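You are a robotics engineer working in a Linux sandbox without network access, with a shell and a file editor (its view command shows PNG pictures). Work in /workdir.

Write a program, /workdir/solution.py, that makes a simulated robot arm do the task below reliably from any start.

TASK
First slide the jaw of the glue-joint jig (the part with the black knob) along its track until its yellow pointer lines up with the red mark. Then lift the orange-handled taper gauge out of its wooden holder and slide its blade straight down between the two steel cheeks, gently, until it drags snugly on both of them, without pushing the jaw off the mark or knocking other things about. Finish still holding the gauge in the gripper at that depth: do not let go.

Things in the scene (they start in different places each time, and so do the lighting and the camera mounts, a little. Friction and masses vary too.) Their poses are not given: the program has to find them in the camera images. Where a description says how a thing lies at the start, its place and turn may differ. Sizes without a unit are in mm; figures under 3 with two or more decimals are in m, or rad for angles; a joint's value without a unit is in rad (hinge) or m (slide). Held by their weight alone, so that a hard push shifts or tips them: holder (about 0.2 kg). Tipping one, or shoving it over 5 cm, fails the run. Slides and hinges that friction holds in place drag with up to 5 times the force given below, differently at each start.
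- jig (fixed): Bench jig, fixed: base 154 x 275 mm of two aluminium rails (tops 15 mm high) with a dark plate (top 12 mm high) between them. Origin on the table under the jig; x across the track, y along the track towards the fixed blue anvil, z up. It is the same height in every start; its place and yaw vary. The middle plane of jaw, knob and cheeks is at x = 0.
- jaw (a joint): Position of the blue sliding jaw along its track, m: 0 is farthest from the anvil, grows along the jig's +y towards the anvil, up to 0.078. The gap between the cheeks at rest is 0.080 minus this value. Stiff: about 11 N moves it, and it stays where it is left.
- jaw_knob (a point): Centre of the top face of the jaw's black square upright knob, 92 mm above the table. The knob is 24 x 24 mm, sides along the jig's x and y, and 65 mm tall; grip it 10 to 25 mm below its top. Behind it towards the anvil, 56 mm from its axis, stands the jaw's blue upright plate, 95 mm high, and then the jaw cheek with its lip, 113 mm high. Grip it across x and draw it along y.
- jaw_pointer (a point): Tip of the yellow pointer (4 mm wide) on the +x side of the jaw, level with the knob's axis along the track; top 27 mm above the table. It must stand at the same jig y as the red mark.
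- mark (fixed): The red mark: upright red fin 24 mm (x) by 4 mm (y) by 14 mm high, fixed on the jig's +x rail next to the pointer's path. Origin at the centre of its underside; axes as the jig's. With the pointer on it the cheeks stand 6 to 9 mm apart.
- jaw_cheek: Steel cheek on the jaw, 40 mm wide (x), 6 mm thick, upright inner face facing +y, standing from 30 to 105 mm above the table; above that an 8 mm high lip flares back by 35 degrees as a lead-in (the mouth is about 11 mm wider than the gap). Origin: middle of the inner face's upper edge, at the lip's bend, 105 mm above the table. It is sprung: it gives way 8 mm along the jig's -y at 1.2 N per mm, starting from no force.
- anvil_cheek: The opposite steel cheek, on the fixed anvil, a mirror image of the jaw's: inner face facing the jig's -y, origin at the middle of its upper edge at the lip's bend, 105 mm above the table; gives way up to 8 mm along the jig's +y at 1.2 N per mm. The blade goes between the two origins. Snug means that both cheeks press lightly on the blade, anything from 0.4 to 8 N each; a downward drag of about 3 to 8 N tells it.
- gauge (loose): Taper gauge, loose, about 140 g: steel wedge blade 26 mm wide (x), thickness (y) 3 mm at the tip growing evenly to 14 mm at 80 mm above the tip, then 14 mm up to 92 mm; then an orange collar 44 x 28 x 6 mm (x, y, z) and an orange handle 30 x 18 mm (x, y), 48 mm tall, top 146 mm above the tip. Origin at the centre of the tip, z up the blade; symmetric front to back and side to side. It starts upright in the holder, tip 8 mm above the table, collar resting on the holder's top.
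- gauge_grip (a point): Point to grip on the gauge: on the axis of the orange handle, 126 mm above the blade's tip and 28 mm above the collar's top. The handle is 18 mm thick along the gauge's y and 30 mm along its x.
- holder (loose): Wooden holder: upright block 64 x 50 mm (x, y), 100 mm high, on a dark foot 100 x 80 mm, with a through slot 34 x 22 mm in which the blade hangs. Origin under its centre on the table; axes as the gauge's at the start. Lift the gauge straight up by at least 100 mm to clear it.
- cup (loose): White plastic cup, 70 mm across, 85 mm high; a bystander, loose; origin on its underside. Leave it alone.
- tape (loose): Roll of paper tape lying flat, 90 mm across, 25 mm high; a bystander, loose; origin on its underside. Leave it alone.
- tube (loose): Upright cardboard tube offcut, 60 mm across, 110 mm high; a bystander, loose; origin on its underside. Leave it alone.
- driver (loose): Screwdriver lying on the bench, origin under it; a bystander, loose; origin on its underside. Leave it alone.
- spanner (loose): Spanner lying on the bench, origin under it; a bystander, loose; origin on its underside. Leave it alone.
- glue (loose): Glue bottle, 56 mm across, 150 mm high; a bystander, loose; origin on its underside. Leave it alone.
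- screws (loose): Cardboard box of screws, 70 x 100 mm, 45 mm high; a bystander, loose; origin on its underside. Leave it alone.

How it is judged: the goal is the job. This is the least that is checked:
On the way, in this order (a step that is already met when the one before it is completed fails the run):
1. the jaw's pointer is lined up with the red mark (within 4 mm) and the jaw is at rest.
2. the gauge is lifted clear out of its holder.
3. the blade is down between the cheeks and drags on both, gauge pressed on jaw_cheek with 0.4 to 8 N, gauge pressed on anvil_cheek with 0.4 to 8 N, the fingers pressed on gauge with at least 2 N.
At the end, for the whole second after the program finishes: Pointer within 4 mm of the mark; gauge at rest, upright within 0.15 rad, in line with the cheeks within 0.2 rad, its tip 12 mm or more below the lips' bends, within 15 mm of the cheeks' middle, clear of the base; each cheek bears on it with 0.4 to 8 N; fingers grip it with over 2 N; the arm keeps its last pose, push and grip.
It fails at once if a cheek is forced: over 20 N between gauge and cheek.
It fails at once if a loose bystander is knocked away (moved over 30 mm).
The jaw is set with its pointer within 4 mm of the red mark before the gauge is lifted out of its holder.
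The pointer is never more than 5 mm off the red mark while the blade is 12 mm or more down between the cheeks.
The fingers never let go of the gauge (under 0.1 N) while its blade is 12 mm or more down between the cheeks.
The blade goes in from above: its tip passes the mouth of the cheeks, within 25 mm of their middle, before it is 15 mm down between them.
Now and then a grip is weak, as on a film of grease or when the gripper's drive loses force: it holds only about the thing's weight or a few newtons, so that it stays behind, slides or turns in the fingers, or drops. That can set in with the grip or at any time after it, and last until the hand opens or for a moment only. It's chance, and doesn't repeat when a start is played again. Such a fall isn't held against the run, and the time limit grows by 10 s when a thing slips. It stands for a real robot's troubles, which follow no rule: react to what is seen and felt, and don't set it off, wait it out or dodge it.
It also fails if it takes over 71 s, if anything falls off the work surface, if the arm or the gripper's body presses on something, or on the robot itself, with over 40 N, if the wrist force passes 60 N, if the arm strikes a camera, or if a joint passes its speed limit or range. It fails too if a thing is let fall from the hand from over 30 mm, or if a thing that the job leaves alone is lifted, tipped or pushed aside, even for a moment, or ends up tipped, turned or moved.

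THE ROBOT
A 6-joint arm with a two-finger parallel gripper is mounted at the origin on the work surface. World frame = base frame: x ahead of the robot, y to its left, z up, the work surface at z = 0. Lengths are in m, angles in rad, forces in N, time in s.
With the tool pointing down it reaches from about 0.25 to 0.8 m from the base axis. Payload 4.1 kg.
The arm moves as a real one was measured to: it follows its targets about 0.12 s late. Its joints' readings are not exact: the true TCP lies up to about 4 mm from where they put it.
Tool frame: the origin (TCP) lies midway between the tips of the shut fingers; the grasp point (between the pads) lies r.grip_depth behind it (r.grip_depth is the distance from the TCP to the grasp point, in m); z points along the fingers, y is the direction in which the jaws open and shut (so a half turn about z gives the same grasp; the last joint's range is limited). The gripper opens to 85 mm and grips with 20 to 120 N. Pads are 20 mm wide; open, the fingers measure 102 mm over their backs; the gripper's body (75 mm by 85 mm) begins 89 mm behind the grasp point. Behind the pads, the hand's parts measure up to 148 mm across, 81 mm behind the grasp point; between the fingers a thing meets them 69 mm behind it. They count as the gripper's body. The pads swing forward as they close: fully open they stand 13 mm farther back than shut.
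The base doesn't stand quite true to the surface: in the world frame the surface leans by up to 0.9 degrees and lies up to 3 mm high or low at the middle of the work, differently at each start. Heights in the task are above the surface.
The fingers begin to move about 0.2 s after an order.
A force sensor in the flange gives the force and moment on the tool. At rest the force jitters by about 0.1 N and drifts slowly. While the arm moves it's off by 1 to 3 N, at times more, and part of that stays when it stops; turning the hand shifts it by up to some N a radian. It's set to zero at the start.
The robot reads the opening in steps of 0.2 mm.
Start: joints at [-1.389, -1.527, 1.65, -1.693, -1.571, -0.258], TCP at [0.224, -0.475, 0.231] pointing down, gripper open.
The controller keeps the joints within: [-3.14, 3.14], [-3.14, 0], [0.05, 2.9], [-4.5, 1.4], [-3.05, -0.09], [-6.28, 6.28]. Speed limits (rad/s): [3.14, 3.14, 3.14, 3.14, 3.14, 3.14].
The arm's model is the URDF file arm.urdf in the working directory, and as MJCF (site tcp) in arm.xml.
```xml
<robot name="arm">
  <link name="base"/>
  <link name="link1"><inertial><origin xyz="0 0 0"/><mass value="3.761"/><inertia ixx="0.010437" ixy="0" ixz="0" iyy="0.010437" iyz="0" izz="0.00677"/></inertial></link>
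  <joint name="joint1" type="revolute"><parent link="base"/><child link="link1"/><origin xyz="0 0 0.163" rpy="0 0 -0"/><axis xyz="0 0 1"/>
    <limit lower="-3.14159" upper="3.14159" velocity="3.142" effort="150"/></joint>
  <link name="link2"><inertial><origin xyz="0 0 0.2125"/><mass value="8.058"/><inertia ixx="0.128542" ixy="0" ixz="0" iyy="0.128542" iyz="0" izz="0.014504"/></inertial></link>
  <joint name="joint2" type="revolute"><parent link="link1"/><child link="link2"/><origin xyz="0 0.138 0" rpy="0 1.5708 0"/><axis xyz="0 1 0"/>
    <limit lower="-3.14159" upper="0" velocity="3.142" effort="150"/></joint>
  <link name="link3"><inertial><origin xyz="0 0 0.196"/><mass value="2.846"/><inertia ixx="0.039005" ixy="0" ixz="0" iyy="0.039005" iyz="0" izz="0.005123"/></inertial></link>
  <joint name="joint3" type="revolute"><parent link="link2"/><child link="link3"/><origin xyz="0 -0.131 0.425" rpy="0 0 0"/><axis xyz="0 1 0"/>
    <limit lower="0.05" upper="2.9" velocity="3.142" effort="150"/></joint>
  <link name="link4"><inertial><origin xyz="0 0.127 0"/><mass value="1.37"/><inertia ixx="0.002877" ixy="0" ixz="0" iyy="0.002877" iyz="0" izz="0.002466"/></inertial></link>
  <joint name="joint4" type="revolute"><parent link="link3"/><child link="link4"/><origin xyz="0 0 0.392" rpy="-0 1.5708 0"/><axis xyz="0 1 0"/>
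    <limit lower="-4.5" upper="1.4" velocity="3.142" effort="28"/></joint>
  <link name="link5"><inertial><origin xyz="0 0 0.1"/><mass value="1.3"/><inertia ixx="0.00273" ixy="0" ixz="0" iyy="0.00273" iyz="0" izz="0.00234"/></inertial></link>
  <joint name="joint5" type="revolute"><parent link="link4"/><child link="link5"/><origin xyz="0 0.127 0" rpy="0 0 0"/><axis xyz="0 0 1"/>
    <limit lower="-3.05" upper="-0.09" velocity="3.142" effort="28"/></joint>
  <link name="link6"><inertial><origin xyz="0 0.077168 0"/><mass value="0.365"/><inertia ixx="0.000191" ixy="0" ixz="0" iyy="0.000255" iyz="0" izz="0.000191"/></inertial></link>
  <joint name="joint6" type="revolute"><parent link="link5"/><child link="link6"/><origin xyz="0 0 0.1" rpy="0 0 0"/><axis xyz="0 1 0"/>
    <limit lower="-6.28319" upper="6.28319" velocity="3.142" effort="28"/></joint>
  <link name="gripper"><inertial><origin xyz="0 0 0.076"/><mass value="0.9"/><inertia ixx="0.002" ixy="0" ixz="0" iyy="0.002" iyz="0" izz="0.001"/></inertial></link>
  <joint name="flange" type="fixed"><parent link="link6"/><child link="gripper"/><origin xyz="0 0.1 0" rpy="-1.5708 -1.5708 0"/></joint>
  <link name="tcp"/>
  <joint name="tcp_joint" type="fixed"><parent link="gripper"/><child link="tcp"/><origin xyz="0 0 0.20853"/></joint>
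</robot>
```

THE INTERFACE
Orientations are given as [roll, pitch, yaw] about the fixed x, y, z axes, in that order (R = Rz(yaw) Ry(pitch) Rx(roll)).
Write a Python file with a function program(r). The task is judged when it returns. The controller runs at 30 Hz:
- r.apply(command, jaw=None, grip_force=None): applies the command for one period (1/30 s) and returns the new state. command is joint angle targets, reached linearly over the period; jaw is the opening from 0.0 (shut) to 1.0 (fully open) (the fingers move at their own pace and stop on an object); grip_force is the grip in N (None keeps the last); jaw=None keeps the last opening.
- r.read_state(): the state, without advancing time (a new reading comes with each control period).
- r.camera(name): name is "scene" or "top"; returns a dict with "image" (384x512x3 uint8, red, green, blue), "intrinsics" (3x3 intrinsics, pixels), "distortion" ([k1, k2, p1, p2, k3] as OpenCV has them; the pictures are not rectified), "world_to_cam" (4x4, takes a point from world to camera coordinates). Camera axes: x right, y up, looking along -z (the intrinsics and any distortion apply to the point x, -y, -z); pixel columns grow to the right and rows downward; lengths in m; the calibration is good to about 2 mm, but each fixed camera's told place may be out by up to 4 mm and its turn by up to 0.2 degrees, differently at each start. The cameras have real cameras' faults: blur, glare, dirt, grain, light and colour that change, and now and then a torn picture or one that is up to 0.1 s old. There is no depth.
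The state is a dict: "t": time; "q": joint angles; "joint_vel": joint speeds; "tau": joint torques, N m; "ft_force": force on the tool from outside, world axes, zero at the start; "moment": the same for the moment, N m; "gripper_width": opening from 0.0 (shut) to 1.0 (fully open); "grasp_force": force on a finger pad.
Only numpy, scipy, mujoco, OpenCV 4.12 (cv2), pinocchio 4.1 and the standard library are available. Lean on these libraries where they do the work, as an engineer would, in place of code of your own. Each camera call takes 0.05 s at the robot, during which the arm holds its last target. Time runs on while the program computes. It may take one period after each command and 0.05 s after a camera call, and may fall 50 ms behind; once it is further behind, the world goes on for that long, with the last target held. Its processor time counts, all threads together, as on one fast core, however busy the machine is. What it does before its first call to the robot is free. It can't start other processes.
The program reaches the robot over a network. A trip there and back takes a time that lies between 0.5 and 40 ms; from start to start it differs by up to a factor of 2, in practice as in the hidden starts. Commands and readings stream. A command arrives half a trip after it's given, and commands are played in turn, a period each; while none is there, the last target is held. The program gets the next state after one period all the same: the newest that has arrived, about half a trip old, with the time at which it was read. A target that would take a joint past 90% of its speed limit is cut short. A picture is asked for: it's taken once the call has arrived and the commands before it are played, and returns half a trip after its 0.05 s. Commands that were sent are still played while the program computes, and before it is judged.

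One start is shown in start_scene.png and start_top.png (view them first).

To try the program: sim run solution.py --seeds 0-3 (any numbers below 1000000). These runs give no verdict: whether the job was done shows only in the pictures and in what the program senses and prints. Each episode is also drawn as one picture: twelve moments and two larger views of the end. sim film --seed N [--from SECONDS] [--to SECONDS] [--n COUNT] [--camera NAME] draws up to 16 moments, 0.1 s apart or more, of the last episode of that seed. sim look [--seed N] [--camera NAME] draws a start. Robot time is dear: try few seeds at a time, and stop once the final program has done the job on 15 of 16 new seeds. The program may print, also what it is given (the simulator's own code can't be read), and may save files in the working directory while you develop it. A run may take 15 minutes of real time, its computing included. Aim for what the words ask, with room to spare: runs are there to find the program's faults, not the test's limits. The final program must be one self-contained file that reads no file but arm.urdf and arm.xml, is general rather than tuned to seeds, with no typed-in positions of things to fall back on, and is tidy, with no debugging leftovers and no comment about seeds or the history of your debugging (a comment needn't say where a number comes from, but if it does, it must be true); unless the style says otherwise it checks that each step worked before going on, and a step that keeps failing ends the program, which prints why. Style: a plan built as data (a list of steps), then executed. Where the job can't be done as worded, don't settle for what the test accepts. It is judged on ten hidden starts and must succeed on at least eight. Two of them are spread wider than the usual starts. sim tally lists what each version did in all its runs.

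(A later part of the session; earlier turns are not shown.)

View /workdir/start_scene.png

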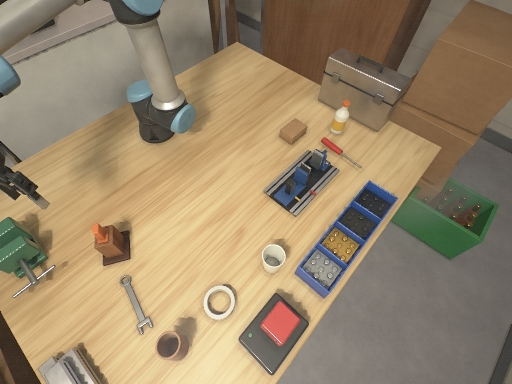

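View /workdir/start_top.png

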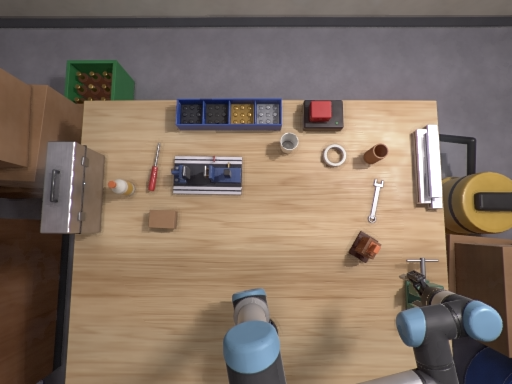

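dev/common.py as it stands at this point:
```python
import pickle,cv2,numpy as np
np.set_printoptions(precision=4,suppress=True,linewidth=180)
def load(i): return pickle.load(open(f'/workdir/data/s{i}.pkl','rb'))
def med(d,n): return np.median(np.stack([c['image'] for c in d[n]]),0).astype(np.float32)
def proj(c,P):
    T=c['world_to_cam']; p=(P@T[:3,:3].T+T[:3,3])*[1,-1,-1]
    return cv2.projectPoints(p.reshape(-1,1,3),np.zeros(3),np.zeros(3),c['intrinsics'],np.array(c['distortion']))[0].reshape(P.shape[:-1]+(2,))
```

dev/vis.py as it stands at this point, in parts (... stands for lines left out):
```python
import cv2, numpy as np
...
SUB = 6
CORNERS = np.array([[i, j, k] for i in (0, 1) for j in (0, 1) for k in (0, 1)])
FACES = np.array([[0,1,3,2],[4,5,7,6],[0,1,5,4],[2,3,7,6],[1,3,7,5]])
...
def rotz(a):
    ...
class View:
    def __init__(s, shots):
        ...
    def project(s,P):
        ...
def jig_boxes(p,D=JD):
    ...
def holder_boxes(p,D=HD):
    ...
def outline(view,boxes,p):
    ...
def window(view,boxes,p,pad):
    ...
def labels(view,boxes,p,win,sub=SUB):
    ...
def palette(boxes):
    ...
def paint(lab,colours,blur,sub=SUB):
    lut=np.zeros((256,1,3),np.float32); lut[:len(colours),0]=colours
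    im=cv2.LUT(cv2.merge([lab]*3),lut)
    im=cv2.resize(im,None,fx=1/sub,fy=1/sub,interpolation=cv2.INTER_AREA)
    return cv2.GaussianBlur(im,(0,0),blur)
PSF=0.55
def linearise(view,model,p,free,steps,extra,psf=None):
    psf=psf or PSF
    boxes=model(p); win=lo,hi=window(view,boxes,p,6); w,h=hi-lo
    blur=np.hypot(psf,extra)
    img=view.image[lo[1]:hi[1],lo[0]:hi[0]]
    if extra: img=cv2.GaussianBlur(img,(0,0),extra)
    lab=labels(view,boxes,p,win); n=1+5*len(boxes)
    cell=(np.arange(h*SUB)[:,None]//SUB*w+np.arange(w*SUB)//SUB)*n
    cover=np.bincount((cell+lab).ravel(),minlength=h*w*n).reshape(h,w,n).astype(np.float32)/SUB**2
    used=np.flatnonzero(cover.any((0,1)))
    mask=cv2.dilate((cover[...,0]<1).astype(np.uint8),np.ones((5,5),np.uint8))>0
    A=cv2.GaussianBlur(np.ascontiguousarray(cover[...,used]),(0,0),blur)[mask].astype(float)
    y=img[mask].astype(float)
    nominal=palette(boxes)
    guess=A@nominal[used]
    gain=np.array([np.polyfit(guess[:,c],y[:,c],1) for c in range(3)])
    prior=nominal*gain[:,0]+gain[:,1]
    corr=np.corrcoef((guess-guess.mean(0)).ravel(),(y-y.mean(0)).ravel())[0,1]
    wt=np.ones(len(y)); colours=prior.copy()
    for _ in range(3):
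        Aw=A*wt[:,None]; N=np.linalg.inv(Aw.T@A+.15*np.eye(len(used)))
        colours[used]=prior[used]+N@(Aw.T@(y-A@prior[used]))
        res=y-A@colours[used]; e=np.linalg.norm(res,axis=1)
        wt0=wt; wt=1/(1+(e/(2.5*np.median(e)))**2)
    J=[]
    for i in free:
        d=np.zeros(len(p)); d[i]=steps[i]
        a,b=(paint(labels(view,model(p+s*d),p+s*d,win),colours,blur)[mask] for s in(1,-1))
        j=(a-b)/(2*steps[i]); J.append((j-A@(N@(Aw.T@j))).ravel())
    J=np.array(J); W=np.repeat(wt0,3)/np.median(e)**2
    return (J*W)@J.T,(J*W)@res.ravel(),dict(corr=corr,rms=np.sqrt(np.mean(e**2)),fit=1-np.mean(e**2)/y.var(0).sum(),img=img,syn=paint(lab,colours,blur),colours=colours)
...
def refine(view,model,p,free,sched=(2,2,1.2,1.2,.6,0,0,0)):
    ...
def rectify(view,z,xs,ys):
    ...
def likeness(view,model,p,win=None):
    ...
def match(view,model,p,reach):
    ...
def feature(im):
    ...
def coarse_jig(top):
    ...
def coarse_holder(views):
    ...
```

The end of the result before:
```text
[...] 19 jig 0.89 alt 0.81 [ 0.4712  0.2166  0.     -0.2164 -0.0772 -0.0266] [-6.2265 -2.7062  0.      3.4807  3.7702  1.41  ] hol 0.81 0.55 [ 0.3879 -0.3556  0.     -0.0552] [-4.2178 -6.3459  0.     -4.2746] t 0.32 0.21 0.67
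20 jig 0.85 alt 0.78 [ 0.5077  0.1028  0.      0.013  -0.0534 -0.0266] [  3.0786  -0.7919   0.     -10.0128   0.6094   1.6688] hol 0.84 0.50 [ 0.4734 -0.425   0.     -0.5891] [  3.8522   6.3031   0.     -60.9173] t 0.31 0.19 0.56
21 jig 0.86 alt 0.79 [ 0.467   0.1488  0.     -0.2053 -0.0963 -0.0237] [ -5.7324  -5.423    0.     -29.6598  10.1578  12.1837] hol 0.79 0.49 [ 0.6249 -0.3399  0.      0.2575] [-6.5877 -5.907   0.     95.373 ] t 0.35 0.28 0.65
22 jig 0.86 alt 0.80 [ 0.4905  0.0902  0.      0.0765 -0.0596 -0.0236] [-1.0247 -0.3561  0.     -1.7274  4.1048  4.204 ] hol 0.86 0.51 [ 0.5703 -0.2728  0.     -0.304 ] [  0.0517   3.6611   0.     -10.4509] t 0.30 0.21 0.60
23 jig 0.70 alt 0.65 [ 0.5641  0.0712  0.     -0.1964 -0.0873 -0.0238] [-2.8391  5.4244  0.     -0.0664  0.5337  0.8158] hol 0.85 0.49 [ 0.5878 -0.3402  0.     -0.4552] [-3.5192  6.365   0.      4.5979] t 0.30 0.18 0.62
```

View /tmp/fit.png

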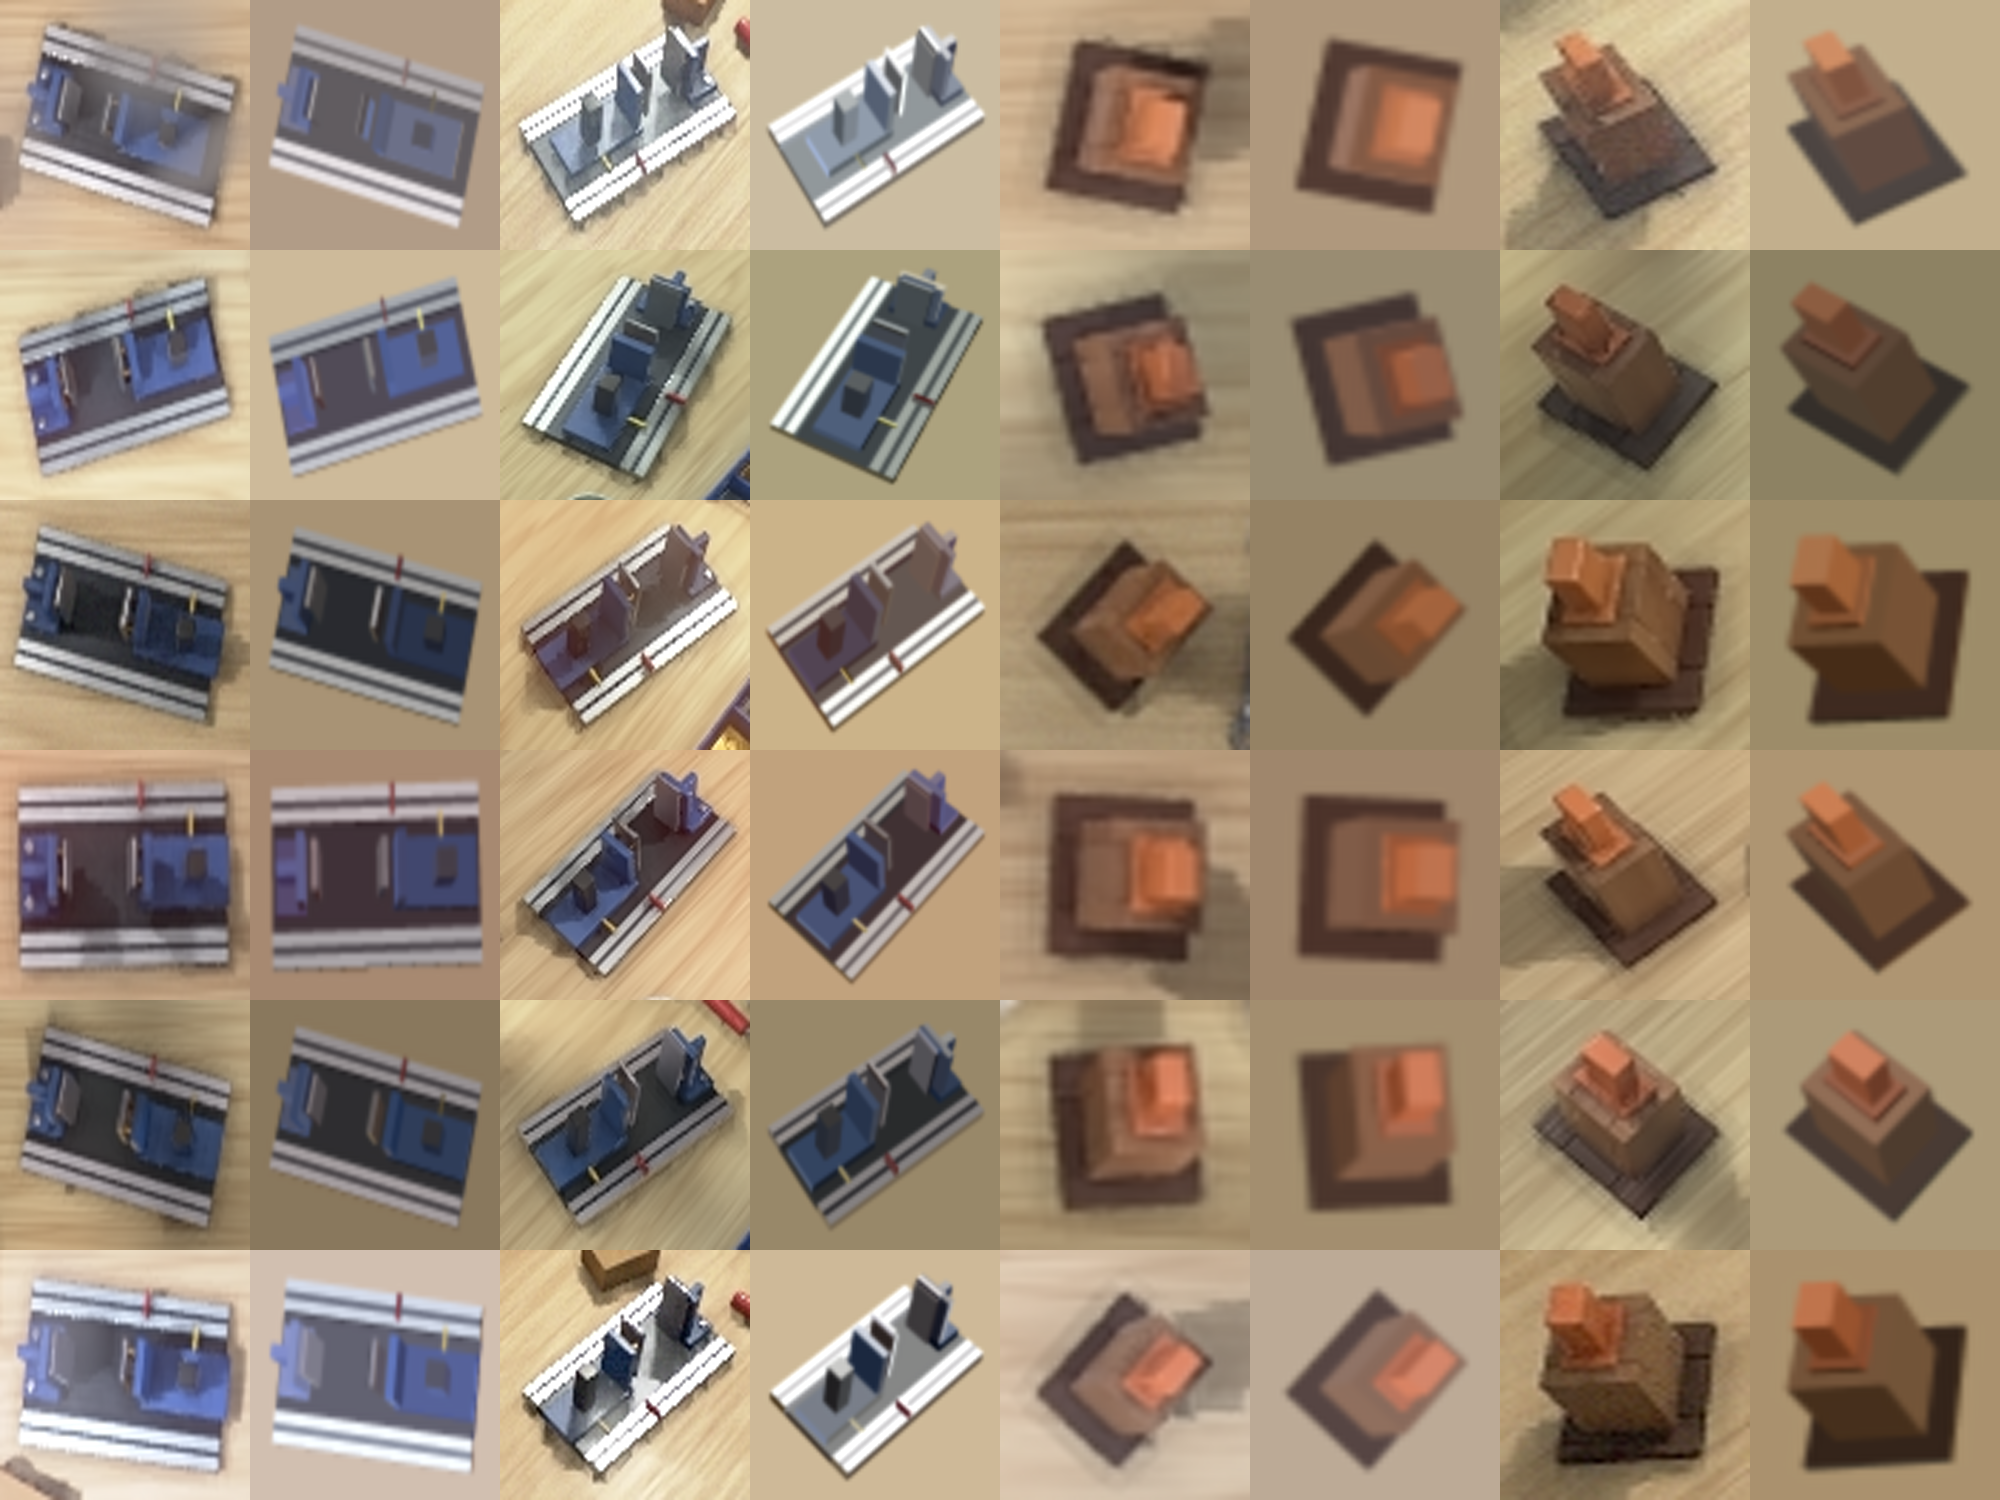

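```bash
cd /workdir/dev; python - <<'E'
s=open('vis.py').read()
s=s.replace("""    return cv2.GaussianBlur(im,(0,0),blur)
PSF=0.55""","""    return cv2.GaussianBlur(im,(0,0),blur)
def highpass(im,extra):
    return im-HP*cv2.GaussianBlur(im,(0,0),2+extra)
HP=.75
PSF=0.45""")
s=s.replace("    lab=labels(view,boxes,p,win); n=","    raw=img; img=highpass(img,extra)\n    lab=labels(view,boxes,p,win); n=")
s=s.replace("A=cv2.GaussianBlur(np.ascontiguousarray(cover[...,used]),(0,0),blur)[mask]","A=highpass(cv2.GaussianBlur(np.ascontiguousarray(cover[...,used]),(0,0),blur),extra)[mask]")
s=s.replace("prior=nominal*gain[:,0]+gain[:,1]","prior=nominal*gain[:,0]+gain[:,1]/(1-HP)")
s=s.replace("a,b=(paint(labels(view,model(p+s*d),p+s*d,win),colours,blur)[mask] for s in(1,-1))\n        j=(a-b)/(2*steps[i])","a,b=(paint(labels(view,model(p+s*d),p+s*d,win),colours,blur) for s in(1,-1))\n        j=highpass(a-b,extra)[mask]/(2*steps[i])")
s=s.replace("img=img,","img=raw,")
open('vis.py','w').write(s)
E
cat > calib.py <<'E'
from common import *; from vis import *; import sys, vis
from multiprocessing import Pool
res=pickle.load(open('../data/fit.pkl','rb'))
V={i:[View(load(i)[n]) for n in('top','scene')] for i in res}
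which=sys.argv[1]
if which=='jig':
    D=dict(JD); keys=[k for k in D if k not in('ptr_y','knob_z','up_z','L','W','sled_z')]; fn=jig_boxes; n=6; pf=[0,1,2,3,4,5]; idx=0
    keys+=sys.argv[2:]
else:
    D=dict(HD); keys=list(D); fn=holder_boxes; n=4; pf=[0,1,3]; idx=1
if which=='jig': pf=[0,1,3,4,5]
def work(a):
    i,c,p,D=a
    model=lambda q: fn(q,{**D,**dict(zip(keys,q[n:]))})
    q=np.r_[p,[D[k] for k in keys]]
    H,g,info=linearise(V[i][c],model,q,pf+list(range(n,len(q))),np.r_[STEP[:n],np.ones(len(keys))*.8],0)
    return H,g,info['fit']
P={(i,c):res[i][idx][c].copy() for i in res for c in(0,1) if which!='jig' or i not in (0,13,21)}
m=len(pf)
with Pool(4) as pool:
  for it in range(14):
    out=pool.map(work,[(i,c,p,D) for (i,c),p in P.items()])
    S=np.eye(len(keys))*3;b=0
    for H,g,_ in out:
        K=np.linalg.solve(H[:m,:m],H[:m,m:]); S=S+H[m:,m:]-H[m:,:m]@K; b=b+g[m:]-K.T@g[:m]
    dx=np.clip(1.5*np.linalg.solve(S,b),-2,2)
    for p,(H,g,_) in zip(P.values(),out): p[pf]+=np.linalg.solve(H[:m,:m],g[:m]-H[:m,m:]@dx)
    for k,x in zip(keys,dx): D[k]+=x
    print(it,np.mean([o[2] for o in out]),abs(dx).max())
print({k:round(float(v),1) for k,v in D.items()})
for i in res:
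    if (i,0) in P: print(i,P[i,0],(P[i,1]-P[i,0])*1000)
E
export OMP_NUM_THREADS=1 OPENBLAS_NUM_THREADS=1; python calib.py jig; python calib.py hol
```

```text
0 0.770798175165235 2.0
1 0.8035285831992824 2.0
2 0.8126497375344273 2.0
3 0.8188219832557522 2.0
4 0.8224276871519028 1.1038277641462662
5 0.8252738563667609 1.6977746322435445
6 0.8268332614082361 2.0
7 0.8286825023926964 1.0376502579917193
8 0.829989345510408 0.49031713677304006
9 0.8299861118432839 0.6579197814002823
10 0.8304212423093954 0.8015658930391764
11 0.8311677935739568 0.6361006980379286
12 0.8326825205781713 0.2381174674680693
13 0.8329924322002369 0.1287427398310888
{'rail_in': 47.5, 'slot0': 59.9, 'slot1': 64.0, 'sled_w': 29.2, 'sled0': -49.7, 'sled1': 67.7, 'sled_z': 27.0, 'up_w': 24.2, 'up0': 56.3, 'up1': 66.5, 'face': 84.7, 'ptr1': 52.1, 'ptr0z': 21.0, 'anv': 67.9, 'aup0': 86.0, 'aup1': 95.5, 'aup_w': 23.9, 'aup_z': 93.7, 'af0': 85.8, 'af1': 133.8, 'af_w': 33.8, 'af_z': 25.7, 'rib_w': 5.1, 'rib1': 130.6, 'rib_z': 75.9, 'mark_x': 66.0, 'L': 137.5, 'W': 77.0, 'knob_z': 92.0, 'up_z': 95.0, 'ptr_y': 0.0, 'lip': 4.9}
1 [ 0.6369  0.0932  0.      0.2241 -0.0782 -0.026 ] [ 4.3571 -6.9141  0.      1.4641 -1.4977 -3.5175]
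2 [ 0.6452  0.1442  0.     -0.2053 -0.0955 -0.0242] [-7.034   1.955   0.      6.8018  0.1328 -0.93  ]
3 [ 0.5326 -0.0344  0.      0.0411 -0.0896 -0.0259] [0.2743 0.3066 0.     5.3432 0.6378 1.8201]
4 [ 0.5984  0.1706  0.     -0.2128 -0.0895 -0.0255] [-2.3614  4.7533  0.      3.4243  0.0099 -0.1169]
5 [ 0.5526  0.2474  0.     -0.1116 -0.0959 -0.026 ] [-1.9723 -0.4475  0.     11.3886  0.7706  2.2157]
6 [ 0.4462  0.1135  0.     -0.0587 -0.0828 -0.0242] [ 0.5208  4.4647  0.     -1.6758  0.4886  0.2565]
7 [ 0.4635  0.1234  0.     -0.1351 -0.0609 -0.024 ] [-1.4194  3.9411  0.      2.7421  0.2515  0.4928]
8 [ 0.5597  0.1801  0.      0.1424 -0.0808 -0.0264] [ 4.6851 -1.3752  0.      0.5089 -1.9967  0.2666]
9 [ 0.5324  0.1152  0.      0.1378 -0.0548 -0.0235] [-7.679   2.6218  0.      0.9823 -0.8568  0.2685]
10 [ 0.6255 -0.0448  0.     -0.1794 -0.059  -0.0246] [ 2.1281  4.1287  0.      4.0476 -0.6742 -1.3964]
11 [ 0.4471  0.2109  0.     -0.234  -0.091  -0.0227] [ 3.2227 -4.8778  0.     -1.0117  0.7285  0.4532]
12 [ 0.5593  0.2598  0.     -0.1618 -0.0932 -0.0257] [ 2.4333 -5.111   0.     -0.5615  0.0636 -0.1402]
14 [ 0.5248 -0.0269  0.      0.1825 -0.0652 -0.0247] [ 0.2757  0.4215  0.     -1.122  -0.3705 -0.201 ]
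15 [ 0.5882  0.1042  0.     -0.2287 -0.0826 -0.0258] [ 1.9396 -2.8782  0.      6.1295 -0.9957 -0.6154]
16 [ 0.6067  0.0432  0.     -0.0764 -0.0591 -0.0262] [ 3.0079  6.5665  0.     -2.4037 -0.6698 -0.0542]
17 [ 0.5957  0.0977  0.     -0.0664 -0.0697 -0.025 ] [ 5.504  -3.5115  0.      7.0994 -0.0734  1.3841]
18 [ 0.4465  0.0127  0.     -0.2078 -0.0717 -0.0245] [ 2.6369 -0.2901  0.      0.4721  0.5584 -0.3863]
19 [ 0.4707  0.2144  0.     -0.2168 -0.0754 -0.0248] [-6.0431 -1.337   0.      3.5033  1.4315  0.2649]
20 [ 0.5079  0.1018  0.      0.0133 -0.0528 -0.0256] [ 2.3172 -0.169   0.     -7.009  -0.2163  0.6756]
22 [ 0.4906  0.0904  0.      0.0749 -0.0595 -0.0235] [-1.468   2.4462  0.     -1.4008 -0.0908  0.5617]
23 [ 0.5643  0.071   0.     -0.1958 -0.0878 -0.0238] [-3.2631  5.787   0.     -0.7557 -0.0026  0.2903]
0 0.6669071090170475 1.4269671979699454
1 0.7102092827519172 0.7839656538167277
2 0.7244724805234305 0.6842278124549226
3 0.7315034823081233 0.38318305403744507
4 0.7356903929422085 0.3014578586325637
5 0.7392513239616884 0.1396704540154706
6 0.7407366400430914 0.04964841608171185
7 0.7420864610356883 0.19255596991755458
8 0.7430817419618103 0.03697774759203708
9 0.7435831078606889 0.09118164200212703
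10 0.7439073421723116 0.08222426968369498
11 0.7443291629952121 0.020791286700483275
12 0.7444210560087181 0.087925433484888
13 0.7443672749623326 0.057834514343642715
{'foot_z': 11.1, 'fx': 49.7, 'fy': 39.7, 'bx': 31.4, 'by': 24.4, 'bz': 98.9, 'top': 152.5}
0 [ 0.408  -0.1762  0.     -0.2112] [-9.73   -0.3785  0.      4.439 ]
1 [ 0.4184 -0.2736  0.      0.2101] [ 3.5631 -5.9855  0.     -3.0685]
2 [ 0.4877 -0.3549  0.     -0.7634] [-2.0564  1.1964  0.      3.5849]
3 [ 0.4283 -0.2655  0.     -0.0343] [2.2497 1.1823 0.     1.0672]
4 [ 0.645  -0.2087  0.      0.0814] [-0.2866  3.01    0.      2.0633]
5 [ 0.4549 -0.3122  0.     -0.7619] [ 3.6892 -3.1253  0.     12.4116]
6 [ 0.4554 -0.2833  0.      0.3398] [1.0747 3.654  0.     4.0341]
7 [ 0.4305 -0.3     0.     -0.293 ] [-0.0789  1.5892  0.      3.8348]
8 [ 0.4489 -0.3624  0.     -0.3705] [4.5456 0.9453 0.     1.1119]
9 [ 0.4807 -0.3664  0.     -0.7535] [-8.2391  1.392   0.      0.4008]
10 [ 0.4778 -0.2379  0.     -0.2524] [2.2628 3.4595 0.     5.1991]
11 [ 0.5884 -0.3306  0.     -0.395 ] [ 1.3948 -0.7856  0.      2.2557]
12 [ 0.564  -0.2123  0.      0.1622] [ 0.7093 -2.0607  0.     -3.0159]
13 [ 0.5692 -0.1917  0.      0.6231] [-3.5999 -1.0063  0.     -4.4188]
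14 [ 0.5398 -0.2485  0.      0.0558] [-0.6485  0.3617  0.      8.7704]
15 [ 0.3813 -0.1845  0.      0.3023] [ 2.7634 -3.3237  0.     -4.9587]
16 [ 0.4578 -0.212   0.      0.5492] [2.7361 7.9893 0.     2.323 ]
17 [ 0.4406 -0.3901  0.      0.0639] [ 8.7301 -6.746   0.     15.3744]
18 [ 0.546  -0.4123  0.     -0.0309] [ 1.2425 -0.8769  0.      3.4486]
19 [ 0.388  -0.3586  0.     -0.0618] [-5.0338 -3.6774  0.      3.3594]
20 [ 0.4725 -0.4267  0.     -0.62  ] [ -1.7768   3.183    0.     -11.9999]
21 [ 0.6266 -0.3392  0.      0.2585] [-6.555  -2.3651  0.     -2.6619]
22 [ 0.5711 -0.2716  0.     -0.31  ] [ -1.7486   3.7382   0.     -12.6291]
23 [ 0.5887 -0.3408  0.     -0.4527] [-4.173   6.4605  0.      0.7693]
```

```bash
cd /workdir/dev; cat > p_vision.py <<'E'
# ----------------------------------------------------------------------------------------------
# Box models. A box is (material, drawing layer, x0, x1, y0, y1, z0, z1) in mm. Sizes that the
# task does not state were measured from camera pictures. A pose vector is (x, y, z, yaw); the
# jig's has two more entries, the knob's and the mark's y. The jig's origin is its base's centre.
# ----------------------------------------------------------------------------------------------
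X, Y, Z, YAW, KNOB, MARK = range(6)
ANVIL_FACE = 0.0675         # jig y of the anvil cheek's inner face
JAW_FACE = 0.0847           # from the knob's axis to the jaw cheek's inner face
MARK_MIDDLE = ANVIL_FACE - JAW_FACE - 0.0075
KNOB_FARTHEST = ANVIL_FACE - JAW_FACE - 0.080
KNOB_TOP, KNOB_WIDTH = 0.092, 0.024
BEND_HEIGHT, LIP_HEIGHT = 0.105, 0.008
GAUGE_REST, GAUGE_LENGTH, GAUGE_GRIP, HANDLE_THICKNESS = 0.008, 0.146, 0.126, 0.018

COLOURS = dict(bench=(200, 170, 125), aluminium=(190, 190, 195), dark=(50, 50, 55),
               blue=(60, 85, 145), steel=(120, 120, 120), yellow=(220, 200, 80),
               red=(190, 55, 60), foot=(65, 45, 42), wood=(135, 90, 60), orange=(225, 115, 60))


def jig_boxes(pose):
    k, m = 1000 * pose[KNOB], 1000 * pose[MARK]
    jaw, anvil = k + 1000 * JAW_FACE, 1000 * ANVIL_FACE
    return [("dark", 0, -47.5, 47.5, -137.5, 137.5, 0, 12),
            ("aluminium", 1, -77, -47.5, -137.5, 137.5, 0, 15),
            ("aluminium", 1, 47.5, 77, -137.5, 137.5, 0, 15),
            ("dark", 2, -64, -60, -137.5, 137.5, 15, 15),
            ("dark", 2, 60, 64, -137.5, 137.5, 15, 15),
            ("blue", 3, -29.5, 29.5, k - 50, k + 68, 13, 27),       # jaw sled
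            ("blue", 3, -34, 34, 86, 134, 12, 26),                  # anvil foot
            ("yellow", 4, 29.5, 52, k - 2, k + 2, 21, 27),          # pointer
            ("red", 5, 54, 78, m - 2, m + 2, 15, 29),               # mark
            ("dark", 6, -12, 12, k - 12, k + 12, 27, 92),           # knob
            ("blue", 6, -24, 24, k + 56, k + 66, 27, 95),           # jaw plate
            ("steel", 6, -20, 20, jaw - 6, jaw, 30, 105),           # cheeks
            ("steel", 6, -20, 20, anvil, anvil + 6, 30, 105),
            ("blue", 6, -24, 24, 86, 95.5, 26, 94),                 # anvil plate and rib
            ("blue", 6, -5, 5, 95.5, 130.5, 26, 76),
            ("steel", 7, -20, 20, jaw - 9, jaw - 3, 105, 111),      # lips
            ("steel", 7, -20, 20, anvil + 3, anvil + 9, 105, 111)]


def holder_boxes(pose):
    return [("foot", 0, -50, 50, -40, 40, 0, 11),
            ("wood", 1, -31.5, 31.5, -24.5, 24.5, 11, 99.5),
            ("orange", 2, -22, 22, -14, 14, 100, 106),
            ("orange", 3, -15, 15, -9, 9, 106, 153)]


def turn(yaw):
    return Rotation.from_euler("z", yaw).as_matrix()


def place(pose, point):
    """World position of a point given in the frame of a pose."""
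    return pose[:3] + np.asarray(point) @ turn(pose[YAW]).T


# ----------------------------------------------------------------------------------------------
# Vision: draw the box model, let every face take the colour that suits the picture best, and
# move the model until picture and drawing agree.
# ----------------------------------------------------------------------------------------------
CORNERS = np.array(list(itertools.product((0, 1), repeat=3)))
FACES = np.array([[0, 1, 3, 2], [4, 5, 7, 6], [0, 1, 5, 4], [2, 3, 7, 6], [1, 3, 7, 5]])
FACE_AXIS, FACE_SIDE = np.array([0, 0, 1, 1, 2]), np.array([0, 1, 0, 1, 1])
SUBPIXELS = 6
LENS_BLUR = 0.45
HIGH_PASS = 0.75
FIT_STEP = np.array([0.001, 0.001, 0.001, 0.012, 0.001, 0.001])
CELL = 0.004
BENCH_X, BENCH_Y = np.arange(0.15, 0.95, CELL), np.arange(-0.7, 0.7, CELL)


def blur(image, sigma):
    return cv2.GaussianBlur(image, (0, 0), sigma) if sigma else image


def features(image):
    """Brightness, redness and yellowness, with most of the slow change of light taken out."""
    red, green, blue = cv2.split(np.log(image + 20))
    return cv2.merge([(red + green + blue) / 3, 2 * (red - green), 1.5 * (green - blue)])


class View:
    """The median of a few pictures from one camera, with its calibration."""

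    def __init__(self, shots):
        self.image = np.median([s["image"] for s in shots], axis=0).astype(np.float32)
        self.intrinsics = np.asarray(shots[0]["intrinsics"], float)
        self.distortion = np.asarray(shots[0]["distortion"], float)
        to_opencv = np.diag([1, -1, -1, 1]) @ shots[0]["world_to_cam"]
        self.rvec, self.tvec = cv2.Rodrigues(to_opencv[:3, :3])[0], to_opencv[:3, 3].copy()
        self.eye = np.linalg.inv(to_opencv)[:3, 3]

    def project(self, points):
        pixels = cv2.projectPoints(points.reshape(-1, 1, 3), self.rvec, self.tvec,
                                   self.intrinsics, self.distortion)[0]
        return pixels.reshape(points.shape[:-1] + (2,))

    def from_above(self, image, height, xs=BENCH_X, ys=BENCH_Y):
        """An image of this camera resampled on a level grid."""
        grid = np.stack(np.meshgrid(xs, ys, [height], indexing="ij"), -1)[:, :, 0]
        return cv2.remap(image, self.project(grid).astype(np.float32), None, cv2.INTER_LINEAR)


def box_limits(boxes):
    return np.array([box[2:] for box in boxes], float).reshape(-1, 3, 2) / 1000


def box_pixels(view, boxes, pose):
    return view.project(place(pose, box_limits(boxes)[:, np.arange(3), CORNERS]))


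def window_round(view, boxes, pose, margin):
    """Row and column slices that hold the boxes, kept inside the picture."""
    pixels = box_pixels(view, boxes, pose).reshape(-1, 2)[:, ::-1]
    size = np.array(view.image.shape[:2])
    low = np.clip(pixels.min(0) - margin, 0, size - 8).astype(int)
    high = np.clip(pixels.max(0) + margin + 1, low + 8, size).astype(int)
    return tuple(map(slice, low, high))


def draw_faces(view, boxes, pose, window, sub=SUBPIXELS):
    """Supersampled map of which face is seen where; 0 is the background."""
    rows, cols = window
    limits, eye = box_limits(boxes), (view.eye - pose[:3]) @ turn(pose[YAW])
    pixels = (box_pixels(view, boxes, pose) - (cols.start, rows.start) + 0.5) * sub - 0.5
    pixels = np.round(16 * pixels).astype(np.int32)
    facing = (eye[FACE_AXIS] - limits[:, FACE_AXIS, FACE_SIDE]) * (2 * FACE_SIDE - 1) > 0
    facing[limits[:, 2, 0] == limits[:, 2, 1], :4] = False
    distance = np.linalg.norm(limits.mean(2)[:, :2] - eye[:2], axis=1)
    faces = np.zeros(((rows.stop - rows.start) * sub, (cols.stop - cols.start) * sub), np.uint8)
    for box in np.lexsort((-distance, [box[1] for box in boxes])):
        for face in np.flatnonzero(facing[box]):
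            cv2.fillConvexPoly(faces, pixels[box, FACES[face]], int(1 + 5 * box + face), shift=4)
    return faces


def usual_colours(boxes):
    shades = (0.75, 0.75, 0.75, 0.75, 1.0)
    return np.array([COLOURS["bench"]] + [shade * np.array(COLOURS[box[0]])
                                          for box in boxes for shade in shades], np.float32)


def paint(faces, colours, sub=SUBPIXELS):
    table = np.zeros((256, 1, 3), np.float32)
    table[:len(colours), 0] = colours
    image = cv2.LUT(cv2.merge([faces] * 3), table)
    return cv2.resize(image, None, fx=1 / sub, fy=1 / sub, interpolation=cv2.INTER_AREA)


def sketch(view, boxes, pose, window):
    """A quick drawing in the usual colours."""
    return blur(paint(draw_faces(view, boxes, pose, window, 3), usual_colours(boxes), 3), 0.6)


def edges(image, softness=0.0):
    """Band-pass filter that subdues haze and soft shadows."""
    image = blur(image, softness)
    return image - HIGH_PASS * blur(image, 2 + softness)


def best_shift(view, boxes, pose, reach):
    """Slide a sketch over the picture; returns the best correlation and the pose there."""
    window = window_round(view, boxes, pose, 4)
    centre = np.array([(s.start + s.stop - 1) / 2 for s in window[::-1]])
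    size = [s.stop - s.start + 2 * reach for s in window[::-1]]
    seen = edges(features(cv2.getRectSubPix(view.image, size, centre)), 0.5)
    drawn = edges(features(sketch(view, boxes, pose, window)), 0.5)
    _, score, _, at = cv2.minMaxLoc(cv2.matchTemplate(seen, drawn, cv2.TM_CCOEFF_NORMED))
    origin, *axes = view.project(pose[:3] + 0.01 * np.array([[0, 0, 0], [1, 0, 0], [0, 1, 0]]))
    moved = pose.copy()
    moved[:2] += 0.01 * np.linalg.solve((axes - origin).T, np.array(at) - reach)
    return score, moved


def fit_step(view, model, pose, free, softness, focus):
    """One robust Gauss-Newton step; returns the change and the share of the picture explained."""
    boxes = model(pose)
    window = window_round(view, focus or boxes, pose, 7)
    faces = draw_faces(view, boxes, pose, window)
    height, width = view.image[window].shape[:2]
    colours = usual_colours(boxes)
    pixel = np.add.outer(np.arange(height).repeat(SUBPIXELS) * width,
                         np.arange(width).repeat(SUBPIXELS))
    cover = np.bincount((pixel * len(colours) + faces).ravel(),
                        minlength=height * width * len(colours))
    cover = cover.reshape(height, width, -1).astype(np.float32) / SUBPIXELS ** 2
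    used = np.flatnonzero(cover.any((0, 1)))
    outline = draw_faces(view, focus or boxes, pose, window, 1)
    mask = cv2.dilate(outline, np.ones((5, 5), np.uint8)) > 0

    def filtered(drawing):
        return edges(blur(drawing, LENS_BLUR), softness)[mask].astype(float)

    basis = filtered(np.ascontiguousarray(cover[..., used]))
    seen = edges(view.image[window], softness)[mask].astype(float)
    usual = basis @ colours[used]
    gain, bias = np.transpose([np.polyfit(usual[:, c], seen[:, c], 1) for c in range(3)])
    prior = colours * gain + bias / (1 - HIGH_PASS)
    colours, weight = prior.copy(), np.ones(len(seen))
    for _ in range(3):
        weighted = basis.T * weight
        solver = np.linalg.solve(weighted @ basis + 0.15 * np.eye(len(used)), weighted)
        colours[used] = prior[used] + solver @ (seen - basis @ prior[used])
        residual = seen - basis @ colours[used]
        error = np.linalg.norm(residual, axis=1)
        scale = np.median(error) + 0.5
        weight = 1 / (1 + (error / (2.5 * scale)) ** 2)

    slopes = []
    for nudge in np.diag(FIT_STEP[:len(pose)])[free]:
        ahead, behind = (paint(draw_faces(view, model(p), p, window), colours)
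                         for p in (pose + nudge, pose - nudge))
        slope = filtered((ahead - behind) / 2)
        slopes.append((slope - basis @ (solver @ slope)).ravel())
    slopes = np.array(slopes)
    weighted = slopes * weight.repeat(3) / scale ** 2
    change = np.linalg.solve(weighted @ slopes.T + 0.02 * np.eye(len(free)),
                             weighted @ residual.ravel())
    explained = 1 - np.mean(error ** 2) / (seen.var(0).sum() + 1e-6)
    return np.clip(1.3 * change, -4, 4) * FIT_STEP[free], explained


def fit(view, model, pose, free, softnesses=(1.5, 1.5, 0.8, 0.8, 0, 0, 0, 0), focus=None):
    """Refine the free entries of a pose, from soft to sharp; focus limits it to some boxes."""
    pose = pose.copy()
    for softness in softnesses:
        change, explained = fit_step(view, model, pose, free, softness, focus)
        pose[free] += change
    return pose, explained


def search_jig(view):
    """Rough jig poses, best first, from template matching over the whole bench at every turn."""
    def plan_view(image, *grid):
        flat = edges(features(view.from_above(image, 0.015, *grid)), 0.7)
        return cv2.resize(flat, None, fx=0.5, fy=0.5, interpolation=cv2.INTER_AREA)

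    bench = plan_view(view.image)
    around = CELL * (np.arange(84) - 41.5)
    found = []
    for yaw in np.arange(-np.pi, np.pi, np.pi / 30):
        pose = np.array([BENCH_X.mean(), BENCH_Y.mean(), 0, yaw, KNOB_FARTHEST + 0.02, MARK_MIDDLE])
        boxes = jig_boxes(pose)
        window = window_round(view, boxes, pose, 4)
        drawing = np.full_like(view.image, COLOURS["bench"])
        drawing[window] = sketch(view, boxes, pose, window)
        template = plan_view(drawing, pose[X] + around, pose[Y] + around)
        scores = cv2.matchTemplate(bench, template, cv2.TM_CCOEFF_NORMED)
        _, score, _, (col, row) = cv2.minMaxLoc(scores)
        pose[:2] = BENCH_X[2 * row] - around[0], BENCH_Y[2 * col] - around[0]
        found.append((score, pose))
    return [pose for _, pose in sorted(found, key=lambda item: -item[0])]


def scan_knob(views, poses):
    """The knob's y at which a sketch of the pointer's surroundings suits the pictures best."""
    candidates = np.arange(KNOB_FARTHEST - 0.002, MARK_MIDDLE + 0.011, 0.002)
    scores = np.zeros(len(candidates))
    for view, pose in zip(views, poses):
        pose = pose.copy()
        window = window_round(view, POINTER_PATH, pose, 5)
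        mask = draw_faces(view, POINTER_PATH, pose, window, 1) > 0
        seen = edges(features(view.image[window]), 0.5)[mask]
        for i, pose[KNOB] in enumerate(candidates):
            drawn = edges(features(sketch(view, jig_boxes(pose), pose, window)), 0.5)[mask]
            scores[i] += np.corrcoef((seen - seen.mean(0)).ravel(),
                                     (drawn - drawn.mean(0)).ravel())[0, 1]
    return candidates[np.argmax(scores)]


POINTER_PATH = [("dark", 0, 30, 52, -104, -8, 20, 27)]


def find_jig(views):
    """The jig's pose as each camera sees it, and how much of the pictures that explains."""
    def matched(pose):
        scores, poses = zip(*(best_shift(view, jig_boxes(pose), pose, 4) for view in views))
        return sum(scores), poses

    rough = search_jig(views[0])[:4]
    rough += [pose + [0, 0, 0, np.pi, 0, 0] for pose in rough[:2]]
    poses = max(map(matched, rough), key=lambda item: item[0])[1]
    poses = [fit(view, jig_boxes, pose, [X, Y, YAW], (1.5, 1.5, 0.8, 0.8))[0]
             for view, pose in zip(views, poses)]
    knob = scan_knob(views, poses)
    for pose in poses:
        pose[KNOB] = knob
    return zip(*(fit(view, jig_boxes, pose, [X, Y, YAW, KNOB, MARK], (0.8, 0.8, 0, 0, 0, 0))
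                 for view, pose in zip(views, poses)))


def find_holder(views):
    """The pose of the holder with the gauge in it as each camera sees it, and how well it fits."""
    redness = [features(view.from_above(view.image, 0.135))[..., 1] for view in views]
    spots = np.min([blur(red, 2) - blur(red, 10) for red in redness], axis=0)
    found = []
    for _ in range(5):
        col, row = cv2.minMaxLoc(spots)[3]
        cv2.circle(spots, (col, row), 12, -1, -1)
        for yaw in np.arange(-np.pi / 2, np.pi / 2, np.pi / 12):
            pose = np.array([BENCH_X[row], BENCH_Y[col], 0, yaw])
            scores, poses = zip(*(best_shift(view, holder_boxes(pose), pose, 5) for view in views))
            found.append((sum(scores), poses))
    poses = max(found, key=lambda item: item[0])[1]
    return zip(*(fit(view, holder_boxes, pose, [X, Y, YAW]) for view, pose in zip(views, poses)))


E
cat > p_head.py <<'E'
import itertools

import cv2
import numpy as np
import pinocchio as pin
from scipy.spatial.transform import Rotation

cv2.setNumThreads(1)

E
cat > t2.py <<'E'
from common import *; import time
exec(open('p_head.py').read()+open('p_vision.py').read())
import sys
res={}
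for i in range(24):
    d=load(i); V=[View(d[n][:5]) for n in('top','scene')]
    t=time.process_time(); P,e=find_jig(V); t1=time.process_time(); H,eh=find_holder(V); t2=time.process_time()
    print(i,P[0].round(3),((P[1]-P[0])*1000).round(1),np.round(e,2),H[0].round(3),((H[1]-H[0])*1000).round(1),np.round(eh,2),'%.2f %.2f'%(t1-t,t2-t1))
    res[i]=P,H
pickle.dump(res,open('../data/fit.pkl','wb'))
E
export OMP_NUM_THREADS=1 OPENBLAS_NUM_THREADS=1; python t2.py
```

```text
0 [ 0.511  0.151  0.    -0.244 -0.065 -0.024] [-10.1   2.1   0.    2.2   1.1   0.3] [0.82 0.65] [ 0.408 -0.176  0.    -0.211] [-9.7 -0.5  0.   5.1] [0.86 0.69] 0.99 0.31
1 [ 0.637  0.093  0.     0.224 -0.078 -0.026] [ 4.4 -7.2  0.   1.5 -1.2 -3.1] [0.83 0.81] [ 0.418 -0.274  0.     0.208] [ 4.3 -6.1  0.  -5.6] [0.87 0.72] 0.99 0.29
2 [ 0.645  0.144  0.    -0.205 -0.095 -0.024] [-7.   2.   0.   7.1  0.1 -1.1] [0.86 0.82] [ 0.488 -0.355  0.    -0.765] [-1.7  0.8  0.   9.6] [0.83 0.66] 0.93 0.30
3 [ 0.533 -0.034  0.     0.041 -0.09  -0.026] [0.3 0.2 0.  5.9 0.7 1.7] [0.88 0.74] [ 0.428 -0.265  0.    -0.038] [2.3 1.  0.  2.6] [0.84 0.7 ] 0.92 0.28
4 [ 0.598  0.171  0.    -0.213 -0.089 -0.026] [-2.4  4.8  0.   3.2 -0.3 -0. ] [0.89 0.8 ] [ 0.645 -0.208  0.     0.081] [-0.   2.7  0.  -1.1] [0.79 0.7 ] 0.92 0.29
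5 [ 0.553  0.247  0.    -0.112 -0.096 -0.026] [-2.  -0.7  0.  11.4  0.9 -3.3] [0.87 0.67] [ 0.455 -0.312  0.    -0.762] [ 4.4 -3.6  0.  21.1] [0.85 0.7 ] 0.91 0.29
6 [ 0.446  0.114  0.    -0.059 -0.083 -0.024] [ 0.5  4.6  0.  -2.2  0.3  0.2] [0.85 0.8 ] [ 0.456 -0.283  0.     0.34 ] [1.2 3.5 0.  1.6] [0.7  0.64] 0.85 0.30
7 [ 0.464  0.123  0.    -0.135 -0.061 -0.024] [-1.4  3.9  0.   2.7  0.2  0.5] [0.86 0.76] [ 0.43  -0.3    0.    -0.293] [-0.2  1.6  0.   0.8] [0.81 0.74] 0.89 0.28
8 [ 0.56   0.18   0.     0.142 -0.081 -0.026] [ 4.9 -2.9  0.   0.  -0.4  1.7] [0.9  0.85] [ 0.449 -0.362  0.    -0.368] [4.8 0.7 0.  0.8] [0.77 0.65] 0.89 0.29
9 [ 0.532  0.115  0.     0.138 -0.054 -0.024] [-7.6  2.3  0.   0.8 -0.7  0.4] [0.88 0.72] [ 0.481 -0.366  0.    -0.754] [-8.4  1.1  0.   1.2] [0.89 0.76] 1.02 0.30
10 [ 0.626 -0.045  0.    -0.179 -0.059 -0.024] [ 2.1  4.1  0.   4.2 -0.3 -1.5] [0.84 0.77] [ 0.478 -0.238  0.    -0.254] [2.2 3.3 0.  5.5] [0.81 0.71] 0.97 0.28
11 [ 0.447  0.211  0.    -0.234 -0.091 -0.023] [ 3.2 -4.7  0.  -0.3  0.5 -0.1] [0.88 0.78] [ 0.589 -0.33   0.    -0.396] [ 1.4 -0.9  0.   1.8] [0.78 0.66] 0.86 0.29
12 [ 0.559  0.259  0.    -0.162 -0.093 -0.025] [ 2.4 -5.4  0.  -0.7  0.4  0.2] [0.92 0.81] [ 0.564 -0.212  0.     0.162] [ 0.8 -2.2  0.  -1.9] [0.75 0.76] 0.88 0.29
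13 [ 0.603  0.251  0.    -0.12  -0.098 -0.025] [-4.3 -1.8  0.   0.9  0.6  1.8] [0.87 0.75] [ 0.569 -0.192  0.     0.623] [-3.2 -1.1  0.  -3.4] [0.8  0.71] 1.03 0.31
14 [ 0.525 -0.027  0.     0.183 -0.065 -0.025] [ 0.3  0.3  0.  -1.2 -0.4 -0.1] [0.85 0.86] [ 0.54  -0.248  0.     0.053] [-0.7  0.2  0.   9. ] [0.7  0.77] 1.12 0.32
15 [ 0.588  0.104  0.    -0.229 -0.082 -0.026] [ 2.  -2.7  0.   6.1 -1.2 -1. ] [0.91 0.88] [ 0.381 -0.184  0.     0.3  ] [ 2.4 -3.2  0.  -2.5] [0.71 0.74] 1.19 0.31
16 [ 0.607  0.043  0.    -0.076 -0.059 -0.026] [ 3.   6.5  0.  -2.6 -0.7 -0.7] [0.91 0.85] [ 0.458 -0.212  0.     0.548] [2.8 8.1 0.  1.8] [0.67 0.69] 1.05 0.33
17 [ 0.596  0.098  0.    -0.067 -0.07  -0.025] [ 5.4 -3.6  0.   7.2  0.2  1.4] [0.9  0.72] [ 0.44  -0.39   0.     0.064] [ 8.8 -6.5  0.  12.9] [0.77 0.66] 1.05 0.33
18 [ 0.447  0.013  0.    -0.208 -0.072 -0.024] [ 2.6 -0.7  0.   0.3  1.1  0. ] [0.82 0.68] [ 0.546 -0.412  0.    -0.032] [ 1.3 -1.1  0.   5.2] [0.88 0.67] 1.23 0.43
19 [ 0.471  0.214  0.    -0.217 -0.075 -0.024] [-5.9 -0.6  0.   3.5  0.7 -0.4] [0.89 0.89] [ 0.388 -0.358  0.    -0.063] [-5.1 -3.7  0.   5.8] [0.66 0.69] 0.97 0.43
20 [ 0.508  0.102  0.     0.013 -0.053 -0.026] [ 2.2 -0.3  0.  -6.3 -0.2  0.7] [0.84 0.81] [ 0.473 -0.427  0.    -0.623] [-1.9  3.3  0.  -6.2] [0.78 0.55] 1.11 0.42
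21 [ 0.467  0.15   0.    -0.206 -0.093 -0.025] [-6.1 -1.6  0.  -6.5  0.7  1.1] [0.81 0.59] [ 0.626 -0.339  0.     0.261] [-6.5 -2.8  0.  -5.3] [0.82 0.64] 1.26 0.44
22 [ 0.491  0.09   0.     0.075 -0.059 -0.024] [-1.5  2.5  0.  -0.7 -0.   0.5] [0.84 0.75] [ 0.571 -0.272  0.    -0.311] [ -1.1   3.4   0.  -11.1] [0.8  0.71] 1.27 0.42
23 [ 0.564  0.071  0.    -0.196 -0.088 -0.024] [-3.3  5.8  0.  -0.9  0.2  0.3] [0.89 0.9 ] [ 0.589 -0.341  0.    -0.451] [-4.2  6.5  0.  -0.2] [0.73 0.81] 1.47 0.43
```

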